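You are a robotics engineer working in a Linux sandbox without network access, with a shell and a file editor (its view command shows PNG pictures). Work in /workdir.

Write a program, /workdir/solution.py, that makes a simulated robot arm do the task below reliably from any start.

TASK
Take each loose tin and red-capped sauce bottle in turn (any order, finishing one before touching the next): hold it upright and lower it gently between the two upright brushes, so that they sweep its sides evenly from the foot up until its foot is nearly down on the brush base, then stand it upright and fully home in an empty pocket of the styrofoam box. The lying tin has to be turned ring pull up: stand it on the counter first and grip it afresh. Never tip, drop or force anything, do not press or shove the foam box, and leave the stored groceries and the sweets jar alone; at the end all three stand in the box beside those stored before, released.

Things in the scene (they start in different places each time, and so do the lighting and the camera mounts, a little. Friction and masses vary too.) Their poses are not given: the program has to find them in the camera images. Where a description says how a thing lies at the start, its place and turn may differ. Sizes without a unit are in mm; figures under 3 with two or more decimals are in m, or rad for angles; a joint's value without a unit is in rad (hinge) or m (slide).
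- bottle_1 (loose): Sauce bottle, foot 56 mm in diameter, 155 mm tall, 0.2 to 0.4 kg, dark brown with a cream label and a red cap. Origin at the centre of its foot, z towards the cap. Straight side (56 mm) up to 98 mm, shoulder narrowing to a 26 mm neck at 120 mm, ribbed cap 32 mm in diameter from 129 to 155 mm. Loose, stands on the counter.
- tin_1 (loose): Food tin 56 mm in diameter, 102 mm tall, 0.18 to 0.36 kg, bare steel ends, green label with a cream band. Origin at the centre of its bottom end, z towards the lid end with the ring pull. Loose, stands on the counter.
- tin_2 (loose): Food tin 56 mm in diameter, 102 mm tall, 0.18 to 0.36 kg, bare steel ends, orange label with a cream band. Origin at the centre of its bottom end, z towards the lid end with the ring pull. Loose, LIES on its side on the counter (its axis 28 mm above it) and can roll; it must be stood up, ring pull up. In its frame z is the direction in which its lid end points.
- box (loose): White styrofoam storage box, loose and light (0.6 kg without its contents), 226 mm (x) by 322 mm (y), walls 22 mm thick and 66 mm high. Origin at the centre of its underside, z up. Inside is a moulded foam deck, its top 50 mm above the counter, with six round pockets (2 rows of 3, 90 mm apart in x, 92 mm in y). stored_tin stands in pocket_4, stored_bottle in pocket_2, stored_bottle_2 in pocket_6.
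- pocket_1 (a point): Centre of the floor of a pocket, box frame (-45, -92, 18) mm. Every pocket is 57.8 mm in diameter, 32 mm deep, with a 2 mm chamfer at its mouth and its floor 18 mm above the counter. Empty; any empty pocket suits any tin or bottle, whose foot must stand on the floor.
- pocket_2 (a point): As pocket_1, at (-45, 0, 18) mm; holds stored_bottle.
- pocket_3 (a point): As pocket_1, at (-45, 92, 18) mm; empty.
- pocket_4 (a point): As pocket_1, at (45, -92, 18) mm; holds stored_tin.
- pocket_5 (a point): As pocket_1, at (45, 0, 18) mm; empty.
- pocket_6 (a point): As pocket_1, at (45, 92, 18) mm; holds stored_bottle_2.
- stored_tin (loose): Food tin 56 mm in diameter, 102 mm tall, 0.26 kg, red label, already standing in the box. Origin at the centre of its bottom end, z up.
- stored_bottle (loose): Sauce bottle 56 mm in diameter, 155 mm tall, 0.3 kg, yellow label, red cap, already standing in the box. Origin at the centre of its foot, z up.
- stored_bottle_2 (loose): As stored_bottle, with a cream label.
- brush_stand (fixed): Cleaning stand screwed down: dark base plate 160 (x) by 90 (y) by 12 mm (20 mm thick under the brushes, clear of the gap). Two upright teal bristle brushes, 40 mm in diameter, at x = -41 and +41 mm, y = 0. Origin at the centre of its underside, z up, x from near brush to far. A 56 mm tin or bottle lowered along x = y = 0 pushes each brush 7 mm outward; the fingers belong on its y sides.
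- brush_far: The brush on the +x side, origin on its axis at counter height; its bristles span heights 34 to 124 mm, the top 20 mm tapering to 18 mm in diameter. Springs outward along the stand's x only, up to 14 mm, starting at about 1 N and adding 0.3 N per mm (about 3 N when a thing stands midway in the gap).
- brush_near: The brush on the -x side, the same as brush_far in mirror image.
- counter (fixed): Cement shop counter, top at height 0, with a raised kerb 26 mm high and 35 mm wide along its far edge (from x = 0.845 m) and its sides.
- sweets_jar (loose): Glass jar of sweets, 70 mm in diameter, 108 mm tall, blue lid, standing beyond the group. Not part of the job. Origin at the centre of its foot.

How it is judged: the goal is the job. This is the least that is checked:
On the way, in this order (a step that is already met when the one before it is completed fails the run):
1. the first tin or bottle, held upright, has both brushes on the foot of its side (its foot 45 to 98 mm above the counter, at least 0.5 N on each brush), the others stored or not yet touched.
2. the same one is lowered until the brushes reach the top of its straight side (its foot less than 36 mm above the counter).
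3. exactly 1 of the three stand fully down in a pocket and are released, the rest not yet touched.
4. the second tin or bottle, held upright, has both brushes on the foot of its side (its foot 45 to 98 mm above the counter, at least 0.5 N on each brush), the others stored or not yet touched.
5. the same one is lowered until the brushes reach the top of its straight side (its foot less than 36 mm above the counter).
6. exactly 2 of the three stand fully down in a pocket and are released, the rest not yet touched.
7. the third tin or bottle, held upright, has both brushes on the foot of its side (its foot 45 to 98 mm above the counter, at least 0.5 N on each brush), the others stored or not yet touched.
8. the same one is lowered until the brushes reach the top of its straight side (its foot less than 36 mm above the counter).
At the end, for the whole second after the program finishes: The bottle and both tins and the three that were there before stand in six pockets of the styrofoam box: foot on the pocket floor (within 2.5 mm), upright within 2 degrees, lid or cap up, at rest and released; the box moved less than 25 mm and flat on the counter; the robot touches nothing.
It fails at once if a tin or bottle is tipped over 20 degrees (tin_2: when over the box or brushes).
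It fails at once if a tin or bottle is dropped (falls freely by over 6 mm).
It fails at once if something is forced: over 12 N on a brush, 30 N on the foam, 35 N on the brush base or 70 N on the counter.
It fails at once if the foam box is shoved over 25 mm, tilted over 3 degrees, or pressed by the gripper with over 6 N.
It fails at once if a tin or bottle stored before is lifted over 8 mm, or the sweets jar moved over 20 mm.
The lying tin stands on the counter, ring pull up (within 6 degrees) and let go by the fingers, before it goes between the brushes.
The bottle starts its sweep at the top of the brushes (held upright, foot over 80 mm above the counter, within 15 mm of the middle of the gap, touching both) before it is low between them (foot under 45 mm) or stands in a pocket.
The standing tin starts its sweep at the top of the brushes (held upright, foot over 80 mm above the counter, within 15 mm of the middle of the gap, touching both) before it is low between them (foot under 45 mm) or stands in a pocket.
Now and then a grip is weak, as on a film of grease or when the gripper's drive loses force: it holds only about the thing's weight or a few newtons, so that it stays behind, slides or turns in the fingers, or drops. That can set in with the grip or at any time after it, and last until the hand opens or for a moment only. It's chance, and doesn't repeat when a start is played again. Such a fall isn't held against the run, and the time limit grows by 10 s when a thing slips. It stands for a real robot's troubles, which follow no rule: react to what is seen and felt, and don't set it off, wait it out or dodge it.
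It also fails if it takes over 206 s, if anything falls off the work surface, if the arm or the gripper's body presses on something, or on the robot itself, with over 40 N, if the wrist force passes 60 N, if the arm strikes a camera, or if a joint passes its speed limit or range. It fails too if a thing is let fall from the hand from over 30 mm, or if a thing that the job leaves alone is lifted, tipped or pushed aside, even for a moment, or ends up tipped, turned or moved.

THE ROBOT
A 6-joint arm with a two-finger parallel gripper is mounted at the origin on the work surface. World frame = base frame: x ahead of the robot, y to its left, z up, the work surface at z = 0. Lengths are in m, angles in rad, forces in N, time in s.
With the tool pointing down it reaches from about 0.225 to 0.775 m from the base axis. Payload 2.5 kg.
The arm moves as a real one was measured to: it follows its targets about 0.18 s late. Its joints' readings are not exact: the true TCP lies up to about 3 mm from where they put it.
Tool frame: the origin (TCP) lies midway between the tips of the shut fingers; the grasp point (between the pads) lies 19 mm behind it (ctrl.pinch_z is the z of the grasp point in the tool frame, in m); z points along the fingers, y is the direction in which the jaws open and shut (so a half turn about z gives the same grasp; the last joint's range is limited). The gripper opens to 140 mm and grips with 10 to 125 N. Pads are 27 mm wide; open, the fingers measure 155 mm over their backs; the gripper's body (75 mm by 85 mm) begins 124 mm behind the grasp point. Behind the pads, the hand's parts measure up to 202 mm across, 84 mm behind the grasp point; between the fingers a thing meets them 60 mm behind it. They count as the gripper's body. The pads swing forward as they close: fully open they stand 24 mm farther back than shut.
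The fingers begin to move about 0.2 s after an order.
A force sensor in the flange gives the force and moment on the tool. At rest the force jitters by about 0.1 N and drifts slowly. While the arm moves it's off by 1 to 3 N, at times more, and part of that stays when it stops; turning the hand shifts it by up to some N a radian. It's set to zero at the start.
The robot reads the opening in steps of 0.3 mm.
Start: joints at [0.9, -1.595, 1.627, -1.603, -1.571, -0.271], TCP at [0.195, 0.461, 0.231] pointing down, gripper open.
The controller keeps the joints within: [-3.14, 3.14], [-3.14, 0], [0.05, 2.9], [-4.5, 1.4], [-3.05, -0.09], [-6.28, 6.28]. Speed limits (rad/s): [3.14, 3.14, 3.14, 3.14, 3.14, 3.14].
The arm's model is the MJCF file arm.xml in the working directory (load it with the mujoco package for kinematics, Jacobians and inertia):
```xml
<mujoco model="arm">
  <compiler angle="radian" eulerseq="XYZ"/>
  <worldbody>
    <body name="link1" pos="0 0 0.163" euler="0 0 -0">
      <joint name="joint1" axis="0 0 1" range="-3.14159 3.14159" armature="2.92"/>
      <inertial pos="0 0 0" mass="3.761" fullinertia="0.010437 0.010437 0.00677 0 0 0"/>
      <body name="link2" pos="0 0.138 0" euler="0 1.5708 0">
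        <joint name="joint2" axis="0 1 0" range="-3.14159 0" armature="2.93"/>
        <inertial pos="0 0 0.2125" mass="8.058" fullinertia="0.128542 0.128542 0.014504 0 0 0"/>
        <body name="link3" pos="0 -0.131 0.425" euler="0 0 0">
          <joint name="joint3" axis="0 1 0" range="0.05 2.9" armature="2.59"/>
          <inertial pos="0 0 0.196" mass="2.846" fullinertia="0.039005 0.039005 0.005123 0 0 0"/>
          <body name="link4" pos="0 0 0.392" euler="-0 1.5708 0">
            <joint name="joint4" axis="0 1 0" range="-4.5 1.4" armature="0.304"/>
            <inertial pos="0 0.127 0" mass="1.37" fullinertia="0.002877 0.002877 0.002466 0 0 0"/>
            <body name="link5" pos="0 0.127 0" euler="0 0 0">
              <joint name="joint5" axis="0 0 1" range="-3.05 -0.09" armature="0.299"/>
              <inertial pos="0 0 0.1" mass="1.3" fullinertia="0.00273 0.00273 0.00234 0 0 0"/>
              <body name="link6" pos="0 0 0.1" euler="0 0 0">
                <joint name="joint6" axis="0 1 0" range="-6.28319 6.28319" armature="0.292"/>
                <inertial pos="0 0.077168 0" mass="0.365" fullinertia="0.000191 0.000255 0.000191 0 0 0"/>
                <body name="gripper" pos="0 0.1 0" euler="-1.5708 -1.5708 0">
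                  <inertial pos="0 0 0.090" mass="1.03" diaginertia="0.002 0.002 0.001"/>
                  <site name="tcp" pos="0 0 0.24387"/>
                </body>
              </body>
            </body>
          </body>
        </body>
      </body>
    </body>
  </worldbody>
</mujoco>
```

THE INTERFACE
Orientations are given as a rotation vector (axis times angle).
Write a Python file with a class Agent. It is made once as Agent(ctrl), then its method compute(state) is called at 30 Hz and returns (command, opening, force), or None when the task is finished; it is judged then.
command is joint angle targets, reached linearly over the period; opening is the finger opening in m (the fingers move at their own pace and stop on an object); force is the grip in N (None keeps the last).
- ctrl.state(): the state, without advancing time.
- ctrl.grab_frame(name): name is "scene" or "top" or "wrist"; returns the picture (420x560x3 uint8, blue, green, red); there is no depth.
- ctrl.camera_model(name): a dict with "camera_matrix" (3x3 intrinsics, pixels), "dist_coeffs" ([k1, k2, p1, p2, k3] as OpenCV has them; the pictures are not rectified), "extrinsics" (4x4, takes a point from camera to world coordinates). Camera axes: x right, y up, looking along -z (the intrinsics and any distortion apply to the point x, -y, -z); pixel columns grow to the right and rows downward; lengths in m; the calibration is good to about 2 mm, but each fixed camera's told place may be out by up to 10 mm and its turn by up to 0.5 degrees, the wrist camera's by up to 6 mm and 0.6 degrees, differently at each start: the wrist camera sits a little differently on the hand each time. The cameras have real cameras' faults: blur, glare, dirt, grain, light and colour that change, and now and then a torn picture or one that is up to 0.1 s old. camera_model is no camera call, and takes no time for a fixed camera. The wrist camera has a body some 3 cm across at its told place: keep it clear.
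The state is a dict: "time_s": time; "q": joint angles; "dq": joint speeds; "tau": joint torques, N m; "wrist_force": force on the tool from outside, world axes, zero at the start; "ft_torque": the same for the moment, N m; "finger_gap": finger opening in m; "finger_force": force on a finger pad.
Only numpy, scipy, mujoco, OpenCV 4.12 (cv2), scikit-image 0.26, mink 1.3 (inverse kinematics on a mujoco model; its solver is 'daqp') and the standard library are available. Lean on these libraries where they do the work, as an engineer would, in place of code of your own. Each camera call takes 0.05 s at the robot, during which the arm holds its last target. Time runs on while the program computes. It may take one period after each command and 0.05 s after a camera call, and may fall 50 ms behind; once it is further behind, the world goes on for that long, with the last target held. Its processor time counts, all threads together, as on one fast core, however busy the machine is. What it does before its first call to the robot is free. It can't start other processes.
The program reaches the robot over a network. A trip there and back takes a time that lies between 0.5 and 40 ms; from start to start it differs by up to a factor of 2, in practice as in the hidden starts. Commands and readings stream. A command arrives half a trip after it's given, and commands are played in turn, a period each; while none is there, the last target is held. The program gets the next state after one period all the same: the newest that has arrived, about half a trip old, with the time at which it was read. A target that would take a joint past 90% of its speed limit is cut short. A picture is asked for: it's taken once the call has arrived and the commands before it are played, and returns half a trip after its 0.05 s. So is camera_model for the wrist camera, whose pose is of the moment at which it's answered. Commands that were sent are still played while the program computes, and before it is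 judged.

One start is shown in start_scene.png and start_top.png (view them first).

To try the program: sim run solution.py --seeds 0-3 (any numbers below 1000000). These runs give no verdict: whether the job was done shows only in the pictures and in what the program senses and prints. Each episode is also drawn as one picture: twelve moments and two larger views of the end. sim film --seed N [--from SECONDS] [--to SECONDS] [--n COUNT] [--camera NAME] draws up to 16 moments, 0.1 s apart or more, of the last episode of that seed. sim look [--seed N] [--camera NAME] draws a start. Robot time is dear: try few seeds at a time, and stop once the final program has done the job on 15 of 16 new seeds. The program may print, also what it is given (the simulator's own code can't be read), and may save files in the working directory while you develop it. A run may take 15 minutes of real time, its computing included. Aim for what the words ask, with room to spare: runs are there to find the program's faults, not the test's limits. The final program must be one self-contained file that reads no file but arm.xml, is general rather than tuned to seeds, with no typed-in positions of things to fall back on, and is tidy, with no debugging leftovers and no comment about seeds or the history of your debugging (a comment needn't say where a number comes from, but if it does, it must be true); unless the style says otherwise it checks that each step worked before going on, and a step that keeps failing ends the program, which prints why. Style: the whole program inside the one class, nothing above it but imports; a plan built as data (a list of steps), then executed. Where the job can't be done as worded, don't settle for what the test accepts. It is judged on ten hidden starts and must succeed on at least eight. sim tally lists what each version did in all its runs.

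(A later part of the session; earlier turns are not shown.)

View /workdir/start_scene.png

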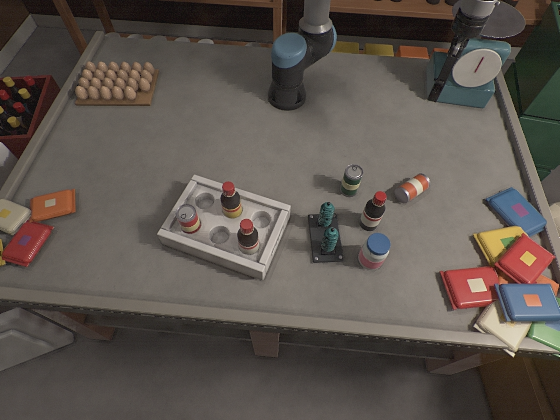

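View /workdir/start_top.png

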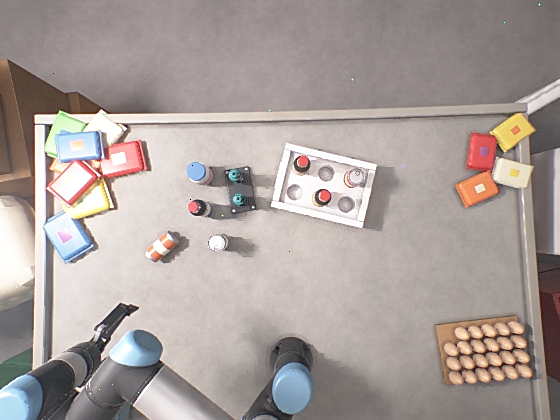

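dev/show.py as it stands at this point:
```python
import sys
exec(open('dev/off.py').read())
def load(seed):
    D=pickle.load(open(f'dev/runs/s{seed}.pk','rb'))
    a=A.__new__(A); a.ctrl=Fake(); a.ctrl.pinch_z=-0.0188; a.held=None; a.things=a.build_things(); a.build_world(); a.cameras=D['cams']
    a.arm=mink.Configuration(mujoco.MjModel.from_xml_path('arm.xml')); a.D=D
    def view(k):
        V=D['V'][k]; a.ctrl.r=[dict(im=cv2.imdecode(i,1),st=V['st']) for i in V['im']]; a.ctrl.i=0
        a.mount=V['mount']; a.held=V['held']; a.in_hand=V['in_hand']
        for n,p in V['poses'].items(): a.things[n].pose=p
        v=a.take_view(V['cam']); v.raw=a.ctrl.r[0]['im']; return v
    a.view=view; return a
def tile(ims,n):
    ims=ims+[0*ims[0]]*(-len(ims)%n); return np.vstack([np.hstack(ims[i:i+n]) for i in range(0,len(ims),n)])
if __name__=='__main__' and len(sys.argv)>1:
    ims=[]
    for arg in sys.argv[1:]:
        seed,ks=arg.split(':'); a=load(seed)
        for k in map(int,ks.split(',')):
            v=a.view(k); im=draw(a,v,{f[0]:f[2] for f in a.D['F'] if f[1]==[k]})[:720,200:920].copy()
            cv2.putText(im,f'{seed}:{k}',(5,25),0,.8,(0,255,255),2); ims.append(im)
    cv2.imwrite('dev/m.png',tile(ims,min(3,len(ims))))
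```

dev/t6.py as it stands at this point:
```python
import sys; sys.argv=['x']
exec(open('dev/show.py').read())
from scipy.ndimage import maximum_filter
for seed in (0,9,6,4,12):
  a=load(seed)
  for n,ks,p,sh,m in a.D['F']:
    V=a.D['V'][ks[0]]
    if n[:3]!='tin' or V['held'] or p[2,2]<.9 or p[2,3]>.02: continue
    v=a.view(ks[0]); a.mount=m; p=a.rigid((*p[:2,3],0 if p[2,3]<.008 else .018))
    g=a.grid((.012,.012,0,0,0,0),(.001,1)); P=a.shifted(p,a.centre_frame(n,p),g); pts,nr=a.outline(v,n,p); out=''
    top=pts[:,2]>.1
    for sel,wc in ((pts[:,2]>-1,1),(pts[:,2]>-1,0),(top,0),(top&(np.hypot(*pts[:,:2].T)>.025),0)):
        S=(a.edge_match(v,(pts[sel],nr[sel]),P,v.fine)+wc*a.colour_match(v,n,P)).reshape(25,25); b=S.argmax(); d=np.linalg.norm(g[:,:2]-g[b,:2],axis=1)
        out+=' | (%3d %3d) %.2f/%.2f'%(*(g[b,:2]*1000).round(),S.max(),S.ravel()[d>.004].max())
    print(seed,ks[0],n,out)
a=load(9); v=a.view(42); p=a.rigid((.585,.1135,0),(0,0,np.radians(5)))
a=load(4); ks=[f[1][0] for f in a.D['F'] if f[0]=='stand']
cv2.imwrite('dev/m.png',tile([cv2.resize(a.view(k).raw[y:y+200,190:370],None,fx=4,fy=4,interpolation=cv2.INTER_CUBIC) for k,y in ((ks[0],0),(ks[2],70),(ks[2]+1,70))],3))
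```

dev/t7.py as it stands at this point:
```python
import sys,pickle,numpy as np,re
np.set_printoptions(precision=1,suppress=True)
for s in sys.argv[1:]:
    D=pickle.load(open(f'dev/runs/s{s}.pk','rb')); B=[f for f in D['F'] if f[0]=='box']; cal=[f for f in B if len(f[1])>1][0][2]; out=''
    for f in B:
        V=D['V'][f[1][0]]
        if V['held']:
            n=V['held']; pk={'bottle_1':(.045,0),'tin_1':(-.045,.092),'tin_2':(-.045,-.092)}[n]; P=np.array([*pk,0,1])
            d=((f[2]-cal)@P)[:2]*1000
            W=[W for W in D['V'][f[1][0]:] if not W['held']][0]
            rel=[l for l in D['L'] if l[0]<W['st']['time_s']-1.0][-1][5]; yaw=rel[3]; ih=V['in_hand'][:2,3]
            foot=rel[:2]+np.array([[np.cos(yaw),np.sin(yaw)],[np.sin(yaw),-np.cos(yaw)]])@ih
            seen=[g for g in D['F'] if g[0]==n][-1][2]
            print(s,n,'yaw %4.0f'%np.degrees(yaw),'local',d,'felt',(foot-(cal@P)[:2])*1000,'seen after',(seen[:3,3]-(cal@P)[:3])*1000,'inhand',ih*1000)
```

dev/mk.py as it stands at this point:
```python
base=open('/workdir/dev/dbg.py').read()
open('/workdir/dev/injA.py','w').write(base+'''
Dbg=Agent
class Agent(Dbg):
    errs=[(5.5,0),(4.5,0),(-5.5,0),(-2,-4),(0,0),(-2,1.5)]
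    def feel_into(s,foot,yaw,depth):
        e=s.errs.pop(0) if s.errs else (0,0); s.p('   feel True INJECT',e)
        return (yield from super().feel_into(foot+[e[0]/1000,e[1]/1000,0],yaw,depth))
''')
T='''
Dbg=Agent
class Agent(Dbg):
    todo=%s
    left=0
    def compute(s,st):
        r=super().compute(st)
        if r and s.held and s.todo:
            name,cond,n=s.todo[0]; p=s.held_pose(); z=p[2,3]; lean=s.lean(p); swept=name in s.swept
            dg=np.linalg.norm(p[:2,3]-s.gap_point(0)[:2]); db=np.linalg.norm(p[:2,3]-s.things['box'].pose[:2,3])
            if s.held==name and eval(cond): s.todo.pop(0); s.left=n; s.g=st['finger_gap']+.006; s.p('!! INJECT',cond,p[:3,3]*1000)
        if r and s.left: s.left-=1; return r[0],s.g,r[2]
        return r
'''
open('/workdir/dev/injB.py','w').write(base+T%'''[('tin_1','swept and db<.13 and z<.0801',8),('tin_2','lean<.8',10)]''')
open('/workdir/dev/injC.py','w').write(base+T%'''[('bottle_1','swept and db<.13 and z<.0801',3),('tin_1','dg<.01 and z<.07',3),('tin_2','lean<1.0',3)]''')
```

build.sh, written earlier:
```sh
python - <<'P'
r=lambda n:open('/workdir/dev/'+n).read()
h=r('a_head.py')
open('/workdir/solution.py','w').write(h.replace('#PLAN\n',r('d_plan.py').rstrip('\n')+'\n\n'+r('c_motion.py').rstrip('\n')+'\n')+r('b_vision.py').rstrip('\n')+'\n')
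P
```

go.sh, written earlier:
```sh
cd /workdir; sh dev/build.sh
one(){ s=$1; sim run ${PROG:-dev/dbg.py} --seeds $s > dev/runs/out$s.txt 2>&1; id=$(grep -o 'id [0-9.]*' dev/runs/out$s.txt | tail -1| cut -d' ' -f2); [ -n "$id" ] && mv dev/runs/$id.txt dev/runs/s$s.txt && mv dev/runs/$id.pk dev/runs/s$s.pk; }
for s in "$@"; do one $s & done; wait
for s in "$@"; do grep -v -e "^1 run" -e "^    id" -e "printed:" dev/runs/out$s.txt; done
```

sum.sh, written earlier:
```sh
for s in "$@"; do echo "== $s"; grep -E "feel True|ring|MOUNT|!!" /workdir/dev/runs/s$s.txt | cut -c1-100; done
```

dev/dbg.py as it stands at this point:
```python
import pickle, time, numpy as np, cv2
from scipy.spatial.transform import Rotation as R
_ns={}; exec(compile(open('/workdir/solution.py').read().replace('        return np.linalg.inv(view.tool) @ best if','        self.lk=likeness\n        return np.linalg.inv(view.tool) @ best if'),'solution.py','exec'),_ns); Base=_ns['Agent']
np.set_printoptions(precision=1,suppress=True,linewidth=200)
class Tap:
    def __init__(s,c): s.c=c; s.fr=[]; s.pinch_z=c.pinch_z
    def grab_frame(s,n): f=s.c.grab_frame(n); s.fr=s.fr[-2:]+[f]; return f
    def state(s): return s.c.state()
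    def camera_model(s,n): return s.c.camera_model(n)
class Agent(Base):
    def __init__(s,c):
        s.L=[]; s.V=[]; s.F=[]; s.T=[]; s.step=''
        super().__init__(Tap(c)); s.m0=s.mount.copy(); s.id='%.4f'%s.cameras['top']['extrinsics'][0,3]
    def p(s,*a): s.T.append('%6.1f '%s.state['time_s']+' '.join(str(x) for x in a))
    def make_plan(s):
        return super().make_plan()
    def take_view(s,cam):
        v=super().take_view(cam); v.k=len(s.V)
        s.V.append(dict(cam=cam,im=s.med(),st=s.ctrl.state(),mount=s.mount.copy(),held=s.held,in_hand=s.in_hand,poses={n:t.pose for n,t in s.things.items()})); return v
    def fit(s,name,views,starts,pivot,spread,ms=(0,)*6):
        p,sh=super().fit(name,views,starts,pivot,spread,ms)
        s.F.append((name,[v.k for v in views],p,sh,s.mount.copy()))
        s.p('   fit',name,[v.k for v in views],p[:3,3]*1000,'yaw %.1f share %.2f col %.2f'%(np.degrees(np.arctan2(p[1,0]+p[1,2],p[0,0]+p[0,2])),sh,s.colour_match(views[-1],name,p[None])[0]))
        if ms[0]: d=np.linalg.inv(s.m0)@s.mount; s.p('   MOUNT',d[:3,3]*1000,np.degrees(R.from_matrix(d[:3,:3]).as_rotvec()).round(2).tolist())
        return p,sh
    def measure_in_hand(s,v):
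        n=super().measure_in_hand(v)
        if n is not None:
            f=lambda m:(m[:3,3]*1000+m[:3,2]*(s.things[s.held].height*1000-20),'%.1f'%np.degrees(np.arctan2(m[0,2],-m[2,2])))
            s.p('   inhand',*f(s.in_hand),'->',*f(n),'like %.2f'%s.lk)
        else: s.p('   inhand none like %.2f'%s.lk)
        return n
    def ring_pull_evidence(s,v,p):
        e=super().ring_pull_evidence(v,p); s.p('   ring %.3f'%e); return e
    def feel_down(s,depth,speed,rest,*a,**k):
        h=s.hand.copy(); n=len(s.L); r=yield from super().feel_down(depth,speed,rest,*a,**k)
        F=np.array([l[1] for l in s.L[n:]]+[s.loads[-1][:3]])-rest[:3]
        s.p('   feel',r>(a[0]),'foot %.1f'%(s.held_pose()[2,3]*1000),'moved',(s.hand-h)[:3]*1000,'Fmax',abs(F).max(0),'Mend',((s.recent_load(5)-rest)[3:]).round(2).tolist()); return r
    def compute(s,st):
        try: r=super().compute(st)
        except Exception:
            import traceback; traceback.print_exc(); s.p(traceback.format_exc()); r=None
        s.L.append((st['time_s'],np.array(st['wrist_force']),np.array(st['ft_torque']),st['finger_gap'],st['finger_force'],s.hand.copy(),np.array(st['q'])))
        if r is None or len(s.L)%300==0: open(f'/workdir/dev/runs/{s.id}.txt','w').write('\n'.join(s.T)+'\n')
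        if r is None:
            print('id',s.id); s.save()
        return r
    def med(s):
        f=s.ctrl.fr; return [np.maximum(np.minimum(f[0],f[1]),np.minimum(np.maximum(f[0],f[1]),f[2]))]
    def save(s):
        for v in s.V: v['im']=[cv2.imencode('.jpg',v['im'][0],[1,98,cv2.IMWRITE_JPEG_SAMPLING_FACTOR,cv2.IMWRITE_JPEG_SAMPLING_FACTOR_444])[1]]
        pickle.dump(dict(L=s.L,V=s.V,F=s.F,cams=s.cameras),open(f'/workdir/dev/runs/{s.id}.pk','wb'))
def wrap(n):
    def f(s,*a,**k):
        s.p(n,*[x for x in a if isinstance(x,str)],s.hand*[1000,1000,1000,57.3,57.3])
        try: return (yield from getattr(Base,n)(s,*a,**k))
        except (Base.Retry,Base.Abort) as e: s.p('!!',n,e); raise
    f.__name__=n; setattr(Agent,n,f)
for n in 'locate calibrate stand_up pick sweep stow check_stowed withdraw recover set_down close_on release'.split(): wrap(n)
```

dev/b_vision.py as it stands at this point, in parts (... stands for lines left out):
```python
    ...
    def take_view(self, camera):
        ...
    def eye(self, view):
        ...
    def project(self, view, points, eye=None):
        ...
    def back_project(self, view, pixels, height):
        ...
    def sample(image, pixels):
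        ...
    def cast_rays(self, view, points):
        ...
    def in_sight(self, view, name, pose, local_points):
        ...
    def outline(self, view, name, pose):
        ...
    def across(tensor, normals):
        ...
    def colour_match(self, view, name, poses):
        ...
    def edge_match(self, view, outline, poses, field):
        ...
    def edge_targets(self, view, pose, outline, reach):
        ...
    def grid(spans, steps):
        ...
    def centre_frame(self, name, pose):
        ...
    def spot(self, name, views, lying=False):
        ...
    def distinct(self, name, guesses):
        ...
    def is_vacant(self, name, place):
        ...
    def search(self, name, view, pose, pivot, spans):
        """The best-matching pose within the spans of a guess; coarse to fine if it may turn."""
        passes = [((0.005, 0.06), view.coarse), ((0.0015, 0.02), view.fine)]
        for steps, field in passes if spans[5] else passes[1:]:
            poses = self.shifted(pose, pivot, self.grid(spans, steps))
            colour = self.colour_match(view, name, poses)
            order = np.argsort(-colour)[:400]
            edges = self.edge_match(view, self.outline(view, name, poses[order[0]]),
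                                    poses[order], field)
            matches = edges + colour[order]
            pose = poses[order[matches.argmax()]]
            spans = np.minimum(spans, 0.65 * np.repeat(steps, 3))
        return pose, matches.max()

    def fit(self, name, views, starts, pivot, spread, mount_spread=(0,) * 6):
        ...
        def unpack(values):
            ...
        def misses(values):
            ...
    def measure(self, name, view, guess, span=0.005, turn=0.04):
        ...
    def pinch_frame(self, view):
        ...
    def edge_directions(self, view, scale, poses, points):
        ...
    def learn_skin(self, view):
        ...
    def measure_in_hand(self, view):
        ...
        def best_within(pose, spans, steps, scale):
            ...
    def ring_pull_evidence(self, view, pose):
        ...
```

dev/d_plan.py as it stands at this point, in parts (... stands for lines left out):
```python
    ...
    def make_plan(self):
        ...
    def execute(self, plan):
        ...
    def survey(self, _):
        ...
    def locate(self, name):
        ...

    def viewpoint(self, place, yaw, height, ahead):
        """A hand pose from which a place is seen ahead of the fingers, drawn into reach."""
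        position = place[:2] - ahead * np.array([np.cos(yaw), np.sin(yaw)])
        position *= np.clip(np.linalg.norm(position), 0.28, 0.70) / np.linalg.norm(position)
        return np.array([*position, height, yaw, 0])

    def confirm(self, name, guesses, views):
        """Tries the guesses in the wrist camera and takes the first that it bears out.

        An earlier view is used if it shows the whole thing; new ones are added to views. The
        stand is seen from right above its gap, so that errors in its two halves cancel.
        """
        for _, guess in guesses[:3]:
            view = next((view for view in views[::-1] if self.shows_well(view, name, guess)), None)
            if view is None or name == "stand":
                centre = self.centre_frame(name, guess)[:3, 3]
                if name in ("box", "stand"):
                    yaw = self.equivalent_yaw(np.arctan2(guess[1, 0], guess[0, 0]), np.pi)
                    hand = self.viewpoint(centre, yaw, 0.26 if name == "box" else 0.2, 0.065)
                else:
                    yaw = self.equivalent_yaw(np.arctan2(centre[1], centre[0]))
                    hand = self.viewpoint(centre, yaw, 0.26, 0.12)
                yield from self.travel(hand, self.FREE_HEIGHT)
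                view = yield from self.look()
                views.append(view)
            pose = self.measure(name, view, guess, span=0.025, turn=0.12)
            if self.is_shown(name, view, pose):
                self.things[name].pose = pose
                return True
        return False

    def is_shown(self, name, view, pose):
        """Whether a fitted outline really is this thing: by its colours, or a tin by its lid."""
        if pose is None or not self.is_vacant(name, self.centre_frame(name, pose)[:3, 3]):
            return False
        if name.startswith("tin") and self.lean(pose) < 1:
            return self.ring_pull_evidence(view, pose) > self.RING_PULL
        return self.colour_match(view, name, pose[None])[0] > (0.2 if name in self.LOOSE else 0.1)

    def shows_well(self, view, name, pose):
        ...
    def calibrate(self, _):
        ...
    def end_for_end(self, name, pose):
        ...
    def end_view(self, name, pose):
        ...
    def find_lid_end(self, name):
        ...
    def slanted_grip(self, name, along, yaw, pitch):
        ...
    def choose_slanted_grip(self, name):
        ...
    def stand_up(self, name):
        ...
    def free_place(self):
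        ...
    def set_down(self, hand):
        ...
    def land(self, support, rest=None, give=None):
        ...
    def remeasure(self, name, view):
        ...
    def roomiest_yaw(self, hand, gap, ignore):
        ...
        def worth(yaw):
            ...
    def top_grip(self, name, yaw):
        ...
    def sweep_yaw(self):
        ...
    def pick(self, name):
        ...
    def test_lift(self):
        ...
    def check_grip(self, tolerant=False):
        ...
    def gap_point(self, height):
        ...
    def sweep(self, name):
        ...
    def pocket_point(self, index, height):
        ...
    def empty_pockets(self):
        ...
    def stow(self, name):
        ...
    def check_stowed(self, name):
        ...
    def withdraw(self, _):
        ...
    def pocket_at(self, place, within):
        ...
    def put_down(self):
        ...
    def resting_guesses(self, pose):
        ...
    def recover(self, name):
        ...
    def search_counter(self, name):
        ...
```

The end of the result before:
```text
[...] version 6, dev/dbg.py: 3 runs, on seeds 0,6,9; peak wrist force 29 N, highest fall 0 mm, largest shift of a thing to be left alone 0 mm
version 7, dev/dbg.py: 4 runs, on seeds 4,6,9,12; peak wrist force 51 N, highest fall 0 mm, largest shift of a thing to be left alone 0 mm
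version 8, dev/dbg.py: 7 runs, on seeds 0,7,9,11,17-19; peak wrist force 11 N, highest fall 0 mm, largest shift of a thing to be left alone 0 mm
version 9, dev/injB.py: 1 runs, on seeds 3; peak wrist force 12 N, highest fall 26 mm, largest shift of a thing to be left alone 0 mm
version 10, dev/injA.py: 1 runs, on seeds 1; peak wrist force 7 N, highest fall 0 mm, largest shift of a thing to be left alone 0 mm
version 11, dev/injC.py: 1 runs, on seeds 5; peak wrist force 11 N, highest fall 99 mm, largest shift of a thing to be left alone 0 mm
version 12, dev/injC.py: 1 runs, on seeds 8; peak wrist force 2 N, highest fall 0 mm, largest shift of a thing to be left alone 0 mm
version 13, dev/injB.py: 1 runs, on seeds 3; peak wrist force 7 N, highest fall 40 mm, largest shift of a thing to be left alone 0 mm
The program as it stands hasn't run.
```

```bash
cd /workdir && python dev/show.py 8:0,8,16
```

View /workdir/dev/m.png

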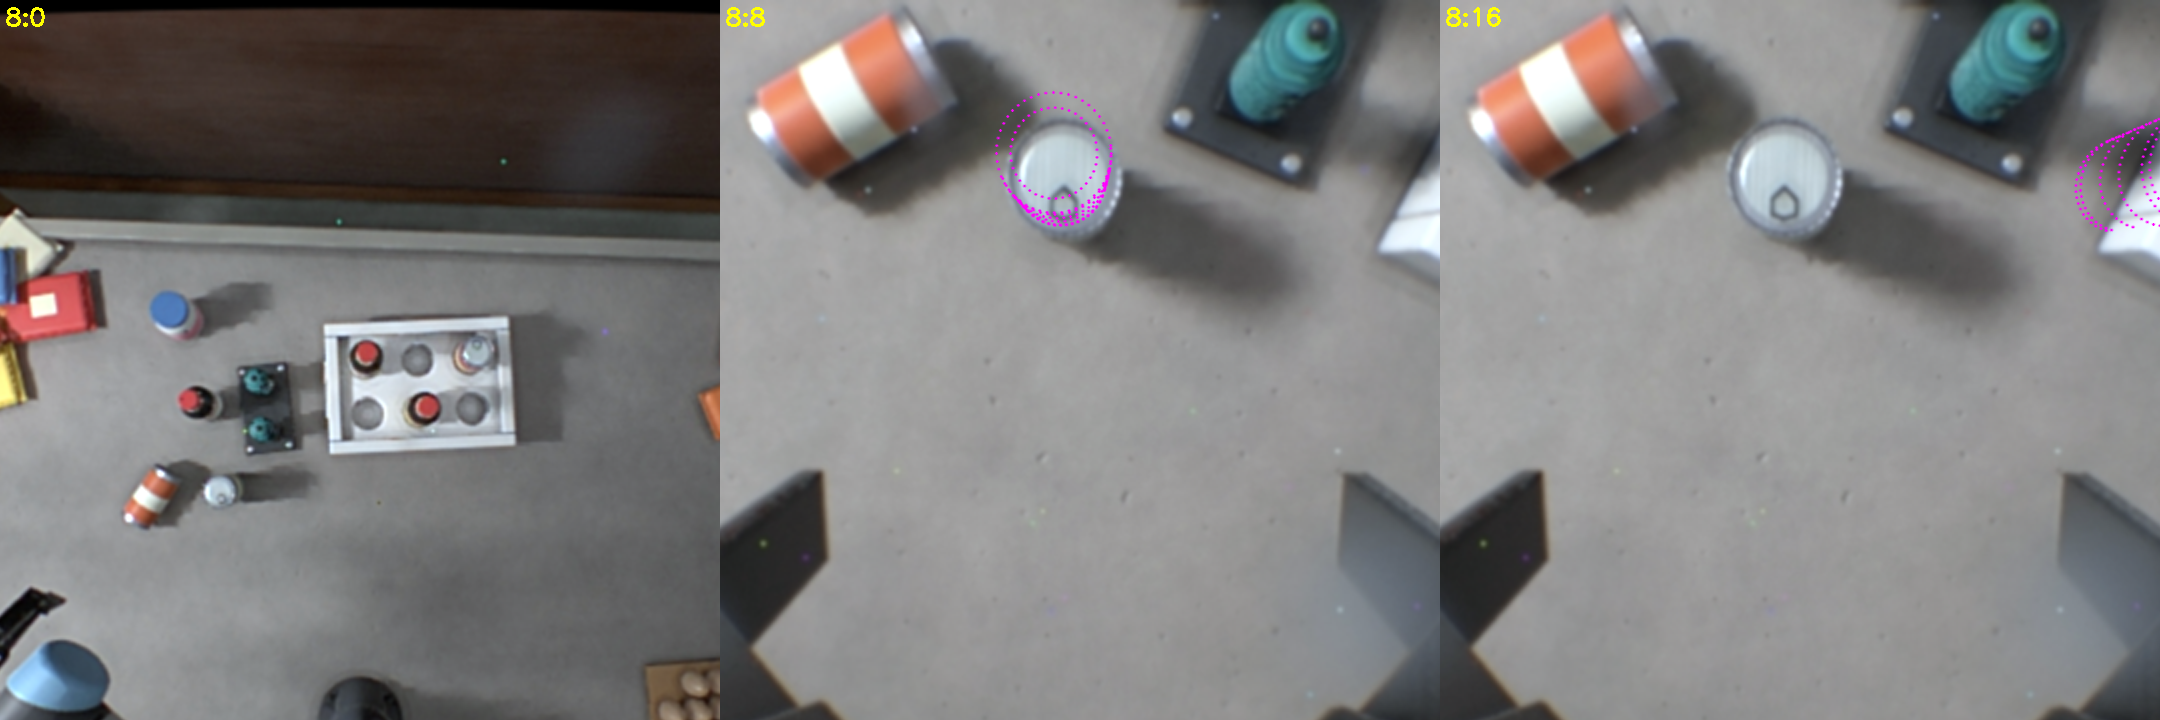

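```bash
cd /workdir && ls dev/runs/*.pk | head -40; cat dev/off.py | head -30; cat > dev/t6.py <<'E'
import sys,glob,re,time
sys.argv=sys.argv[:1]
exec(open('dev/show.py').read())
rng=np.random.default_rng(0)
tot={}
for f in sorted(glob.glob('dev/runs/s*.pk')):
    S=re.findall(r's(\d+)\.pk',f)[0]; a=load(S)
    for name in ('stand','tin_1','jar','tin_2','bottle_1'):
        F=[x for x in a.D['F'] if x[0]==name and len(x[1])==1]
        if not F: continue
        k=F[0][1][0]; true=F[0][2]
        if S=='8' and name=='tin_1': true=a.rigid((.404,.242,0))
        v=a.view(k); res=[]
        for i in range(10):
            g=a.shifted(true,a.centre_frame(name,true),[*rng.uniform(-.02,.02,2),0,0,0,rng.uniform(-.08,.08)])
            t=time.process_time(); p=a.measure(name,v,g,span=.025,turn=.12); t=time.process_time()-t
            ok=a.is_shown(name,v,p); e=np.nan if p is None else 1000*np.linalg.norm(a.centre_frame(name,p)[:3,3]-a.centre_frame(name,true)[:3,3])
            res.append((ok,e))
        bad=[(o,round(e,1)) for o,e in res if not o or e>2.5]
        print(S,name,k,'t %.2f'%t,'share %.2f'%F[0][3],bad)
E
python dev/t6.py
```

```text
dev/runs/s0.pk
dev/runs/s1.pk
dev/runs/s11.pk
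dev/runs/s12.pk
dev/runs/s17.pk
dev/runs/s18.pk
dev/runs/s19.pk
dev/runs/s2.pk
dev/runs/s3.pk
dev/runs/s4.pk
dev/runs/s5.pk
dev/runs/s6.pk
dev/runs/s7.pk
dev/runs/s8.pk
dev/runs/s9.pk
import pickle,cv2,numpy as np,time,mujoco,mink
np.set_printoptions(precision=4,suppress=True,linewidth=200)
ns={}
exec(compile(open('solution.py').read().replace('        return np.linalg.inv(view.tool) @ best if','        self.lk=likeness\n        return np.linalg.inv(view.tool) @ best if'),'solution.py','exec'),ns)
A=ns['Agent']
class Fake:
    def grab_frame(s,n): s.i+=1; return s.r[s.i%len(s.r)]['im']
    def state(s): return s.r[0]['st']
def make(seed):
    r,l=pickle.load(open(f'dev/d1/s{seed}.pk','rb'))
    a=A.__new__(A); a.ctrl=Fake(); a.held=None; a.things=a.build_things(); a.build_world()
    cfg=mink.Configuration(mujoco.MjModel.from_xml_path('arm.xml'))
    def tp(q): cfg.update(q); return cfg.get_transform_frame_to_world('tcp','site').as_matrix()
    a.tool_pose=tp
    a.cameras={x['n']:x['cm'] for x in r[:7]}; a.mount=np.linalg.inv(r[6]['T'])@r[6]['cm']['extrinsics']
    def v(ix): a.ctrl.r=[r[i] for i in ix]; a.ctrl.i=0; return a.take_view(r[ix[0]]['n'])
    a.fv=[v([0,2,4]),v([1,3,5])]; a.wv=[v([i,i+1]) for i in range(7,len(r),2)]
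    return a
def draw(a,v,poses,z=2):
    im=cv2.resize((v.picture/max(1.6,np.percentile(v.picture,99.5))*255).clip(0,255).astype('u1'),None,fx=z,fy=z,interpolation=cv2.INTER_CUBIC)
    for n,p in poses.items():
        if p is None: continue
        pts,_=a.outline(v,n,p)
        for u in a.project(v,a.carry_points(p,pts)): cv2.circle(im,tuple(int(round(x)) for x in ((u+.5)*z-.5)*4),3,(255,0,255),-1,cv2.LINE_AA,2)
    return im
def rough(a,verbose=True):
    out=''
    for n in ('box','stand','jar','bottle_1','tin_2','tin_1'):
        f=a.spot(n,a.fv,n=='tin_2'); a.things[n].pose=f[0][1]; out+=' %s %s'%(n,[round(float(m),2) for m,_ in f[:2]])
    if verbose: print(out)
0 stand 7 t 0.04 share 0.83 []
0 tin_1 8 t 0.05 share 0.80 []
0 jar 9 t 0.03 share 0.60 []
0 tin_2 7 t 0.05 share 0.67 []
0 bottle_1 9 t 0.04 share 0.85 []
1 stand 7 t 0.05 share 0.87 []
1 tin_1 8 t 0.05 share 0.69 []
1 jar 9 t 0.03 share 0.67 [(np.True_, np.float64(3.5)), (np.True_, np.float64(3.6)), (np.True_, np.float64(3.6)), (np.True_, np.float64(3.5)), (np.True_, np.float64(3.7)), (np.True_, np.float64(3.7)), (np.True_, np.float64(3.7)), (np.True_, np.float64(3.5)), (np.True_, np.float64(3.6)), (np.True_, np.float64(3.7))]
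1 tin_2 10 t 0.04 share 0.84 []
1 bottle_1 9 t 0.04 share 0.83 []
11 stand 7 t 0.05 share 0.87 []
11 tin_1 7 t 0.05 share 0.74 []
11 jar 8 t 0.03 share 0.54 []
11 tin_2 9 t 0.05 share 0.81 []
11 bottle_1 10 t 0.03 share 0.75 []
12 stand 4 t 0.05 share 0.78 []
12 tin_1 3 t 0.06 share 0.88 []
12 jar 2 t 0.03 share 0.59 []
12 tin_2 2 t 0.05 share 0.90 []
12 bottle_1 3 t 0.04 share 0.85 []
17 stand 7 t 0.05 share 0.83 []
17 tin_1 8 t 0.05 share 0.88 []
17 jar 9 t 0.03 share 0.52 []
17 tin_2 7 t 0.03 share 0.80 []
17 bottle_1 8 t 0.03 share 0.74 []
18 stand 7 t 0.04 share 0.87 []
18 tin_1 8 t 0.04 share 0.88 []
18 jar 9 t 0.03 share 0.76 [(np.True_, np.float64(2.8)), (np.True_, np.float64(2.8)), (np.True_, np.float64(2.9)), (np.True_, np.float64(2.8)), (np.True_, np.float64(3.0)), (np.True_, np.float64(2.9)), (np.True_, np.float64(2.9)), (np.True_, np.float64(2.9)), (np.True_, np.float64(2.9)), (np.True_, np.float64(2.9))]
18 tin_2 10 t 0.05 share 0.73 []
18 bottle_1 10 t 0.04 share 0.78 []
19 stand 7 t 0.05 share 0.78 []
19 tin_1 7 t 0.06 share 0.74 []
19 jar 8 t 0.03 share 0.68 []
19 tin_2 9 t 0.05 share 0.84 []
19 bottle_1 9 t 0.05 share 0.77 []
Traceback (most recent call last):
  File "/workdir/dev/t6.py", line 7, in <module>
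    S=re.findall(r's(\d+)\.pk',f)[0]; a=load(S)
                                        ~~~~^^^
  File "<string>", line 4, in load
_pickle.UnpicklingError: pickle data was truncated
```

```bash
cd /workdir && rm dev/runs/s2.pk; python dev/t6.py 2>&1 | tail -35 | cut -c1-200 | grep -v '\[\]'
python - <<'E'
s=open('dev/b_vision.py').read()
s=s.replace("order = np.argsort(-colour)[:400]","order = np.argsort(-colour)[:400 if spans[5] else None]")
open('dev/b_vision.py','w').write(s)
E
sh dev/build.sh; echo AFTER; python dev/t6.py 2>&1 | cut -c1-200 | grep -v 'jar' | grep -E 'tin_1|bottle|\[\('
```

```text
4 bottle_1 2 t 0.05 share 0.58 [(np.True_, np.float64(3.4)), (np.True_, np.float64(3.6)), (np.True_, np.float64(3.2)), (np.True_, np.float64(3.5)), (np.True_, np.float64(2.6)), (np.True_, np.float64(2
5 tin_1 8 t 0.05 share 0.54 [(np.True_, np.float64(4.6)), (np.True_, np.float64(5.3)), (np.True_, np.float64(5.3)), (np.True_, np.float64(4.9)), (np.True_, np.float64(5.9)), (np.True_, np.float64(5.0)
8 tin_1 8 t 0.05 share 0.53 [(np.True_, np.float64(4.6)), (np.True_, np.float64(4.6)), (np.False_, np.float64(7.9)), (np.True_, np.float64(4.6)), (np.True_, np.float64(4.5)), (np.False_, np.float64(8.
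9 tin_1 8 t 0.05 share 0.70 [(np.True_, np.float64(2.8)), (np.True_, np.float64(2.9))]
AFTER
0 tin_1 8 t 0.10 share 0.80 []
0 bottle_1 9 t 0.07 share 0.85 []
1 tin_1 8 t 0.07 share 0.69 [(np.True_, np.float64(3.5))]
1 bottle_1 9 t 0.05 share 0.83 []
11 tin_1 7 t 0.08 share 0.74 []
11 bottle_1 10 t 0.05 share 0.75 []
12 tin_1 3 t 0.07 share 0.88 []
12 bottle_1 3 t 0.05 share 0.85 []
17 tin_1 8 t 0.07 share 0.88 []
17 bottle_1 8 t 0.05 share 0.74 []
18 tin_1 8 t 0.08 share 0.88 []
18 bottle_1 10 t 0.06 share 0.78 []
19 tin_1 7 t 0.09 share 0.74 []
19 bottle_1 9 t 0.06 share 0.77 []
3 tin_1 8 t 0.08 share 0.87 []
3 bottle_1 10 t 0.06 share 0.83 []
4 tin_1 2 t 0.08 share 0.81 []
4 bottle_1 2 t 0.07 share 0.58 [(np.True_, np.float64(3.4)), (np.True_, np.float64(3.6)), (np.True_, np.float64(3.2)), (np.True_, np.float64(3.5)), (np.True_, np.float64(2.6)), (np.True_, np.float64(2
5 tin_1 8 t 0.10 share 0.54 [(np.True_, np.float64(10.8)), (np.True_, np.float64(10.8)), (np.True_, np.float64(10.7)), (np.True_, np.float64(10.7)), (np.True_, np.float64(10.8)), (np.True_, np.float64
5 bottle_1 10 t 0.05 share 0.77 []
6 tin_1 4 t 0.05 share 0.88 []
6 bottle_1 3 t 0.04 share 0.84 []
7 tin_1 8 t 0.06 share 0.83 []
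7 bottle_1 9 t 0.06 share 0.84 []
8 tin_1 8 t 0.08 share 0.53 [(np.True_, np.float64(4.5)), (np.True_, np.float64(4.6)), (np.True_, np.float64(4.5)), (np.True_, np.float64(4.6)), (np.True_, np.float64(4.5)), (np.True_, np.float64(4.6)
9 tin_1 8 t 0.07 share 0.70 [(np.True_, np.float64(2.8)), (np.True_, np.float64(2.9))]
9 bottle_1 9 t 0.06 share 0.83 []
```

```bash
cd /workdir && cat > dev/t7.py <<'E'
import sys
sys.argv=sys.argv[:1]
exec(open('dev/show.py').read())
ims=[]
for S in ('5','8','9','1'):
    a=load(S); F=[x for x in a.D['F'] if x[0]=='tin_1']; v=a.view(8)
    g=a.things['tin_1'].pose
    p=a.measure('tin_1',v,g,span=.025); q,sh=a.fit('tin_1',[v],[p],a.centre_frame('tin_1',p),(.005,.005,0,0,0,0))
    print(S,'guess',g[:2,3],'new',p[:2,3],sh,a.ring_pull_evidence(v,p),[ (f[2][:2,3]).round(4).tolist() for f in F[:2]])
    ims.append(draw(a,v,{'tin_1':p})[:400,360:760])
cv2.imwrite('dev/m.png',tile(ims,4))
E
python dev/t7.py
```

View /workdir/dev/m.png

```text
5 guess [0.6448 0.1691] new [0.6491 0.1717] 0.9539170506912442 0.29115257 [[0.6577, 0.1779], [0.6477, 0.1701]]
8 guess [0.417  0.2405] new [0.4081 0.2439] 0.7277227722772277 0.10469175 [[0.4121, 0.2537], [0.4119, 0.2537]]
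9 guess [0.4299 0.2305] new [0.4384 0.2231] 0.7904761904761904 0.2544428 [[0.4405, 0.222], [0.4366, 0.2219]]
1 guess [0.4037 0.2858] new [0.3997 0.2889] 0.6782178217821783 0.21746986 [[0.3996, 0.2889], [0.3984, 0.2834]]
```

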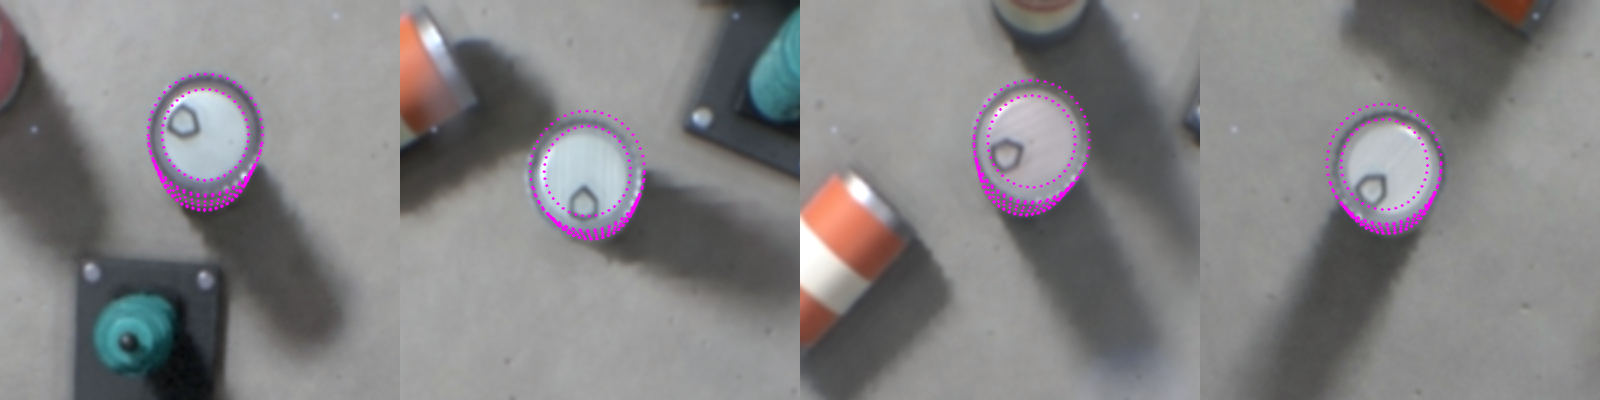

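```bash
cd /workdir && python - <<'E'
s=open('dev/d_plan.py').read()
i=s.index("    def confirm(self"); j=s.index("    def is_shown(")
s=s[:i]+'''    def viewpoints(self, name, pose):
        """Two hand poses from which to see a thing.

        The stand is seen from right above its gap, so that errors in its two halves cancel,
        and a round thing aslant, so that its side shows.
        """
        centre = self.centre_frame(name, pose)[:3, 3]
        if name in ("box", "stand"):
            yaw = self.equivalent_yaw(np.arctan2(pose[1, 0], pose[0, 0]), np.pi)
            height = 0.26 if name == "box" else 0.2
            return [self.viewpoint(centre, yaw + turn, height, 0.065) for turn in (0, 0.5)]
        yaw = self.equivalent_yaw(np.arctan2(centre[1], centre[0]))
        return [self.viewpoint(centre, yaw, 0.24, ahead) for ahead in (-0.035, 0.11)]

    def confirm(self, name, guesses, views):
        """Tries the guesses in the wrist camera and takes the first that it bears out.

        An earlier view is tried first if it shows the whole thing; new ones are added to views.
        """
        def bears_out(view, guess):
            pose = self.measure(name, view, guess, span=0.025, turn=0.12)
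            if self.is_shown(name, view, pose):
                self.things[name].pose = pose
                return True
            return False

        for _, guess in guesses[:3]:
            earlier = [view for view in views if self.shows_well(view, name, guess)]
            if earlier and name != "stand" and bears_out(earlier[-1], guess):
                return True
            for hand in self.viewpoints(name, guess):
                yield from self.travel(hand, self.FREE_HEIGHT)
                views.append((yield from self.look()))
                if bears_out(views[-1], guess):
                    return True
        return False

'''+s[j:]
open('dev/d_plan.py','w').write(s)
E
sh dev/build.sh; python dev/mk.py; cat dev/go.sh dev/sum.sh; (PROG=dev/injC.py sh dev/go.sh 8 > dev/o8.txt 2>&1 &) ; sleep 5; sh dev/go.sh 20 21 22; sleep 45; cat dev/o8.txt
```

```text
cd /workdir; sh dev/build.sh
one(){ s=$1; sim run ${PROG:-dev/dbg.py} --seeds $s > dev/runs/out$s.txt 2>&1; id=$(grep -o 'id [0-9.]*' dev/runs/out$s.txt | tail -1| cut -d' ' -f2); [ -n "$id" ] && mv dev/runs/$id.txt dev/runs/s$s.txt && mv dev/runs/$id.pk dev/runs/s$s.pk; }
for s in "$@"; do one $s & done; wait
for s in "$@"; do grep -v -e "^1 run" -e "^    id" -e "printed:" dev/runs/out$s.txt; done
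for s in "$@"; do echo "== $s"; grep -E "feel True|feel.*foot (20|43).0|ring|MOUNT|!!" /workdir/dev/runs/s$s.txt | cut -c1-130; done
seed 20: ran (131.72 s, 2.98 s of it while the program computed)
  peaks (forces smoothed over 0.04 s; joint_speed as a share of its limit): {'wrist_N': 9.73, 'joint_speed': 0.65}
    Done: all three were swept and stand in the box.
seed 20 drawn, picture: /workdir/pics/film_49_20.png
seed 21: ran (134.78 s, 2.99 s of it while the program computed)
  peaks (forces smoothed over 0.04 s; joint_speed as a share of its limit): {'wrist_N': 49.85, 'joint_speed': 0.67}
    123.4 s, stow tin_2: the hand met something unexpected
    125.9 s, stow tin_2: the hand met something unexpected
    128.4 s, stow tin_2: the hand met something unexpected
    130.9 s, stow tin_2: the hand met something unexpected
    133.4 s, stow tin_2: the hand met something unexpected
    Stopped: tin_2 failed 5 times.
seed 21 drawn, picture: /workdir/pics/film_47_21.png
seed 22: ran (133.83 s, 2.57 s of it while the program computed)
  peaks (forces smoothed over 0.04 s; joint_speed as a share of its limit): {'wrist_N': 6.79, 'joint_speed': 0.66}
    Done: all three were swept and stand in the box.
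seed 22 drawn, picture: /workdir/pics/film_48_22.png
seed 8: stopped at 70.13 s: the force at the wrist passed 60 N (70.13 s, 2.39 s of it while the program computed)
  peaks (forces smoothed over 0.04 s; joint_speed as a share of its limit): {'wrist_N': 60.62, 'joint_speed': 0.66}
    27.5 s, pick bottle_1: the grip has lost its force
    48.3 s, stow bottle_1: it slipped out of the fingers
    66.0 s, sweep tin_1: it jammed between the brushes
    66.9 s, sweep tin_1: the hand met something unexpected
seed 8 drawn, picture: /workdir/pics/film_46_8.png
```

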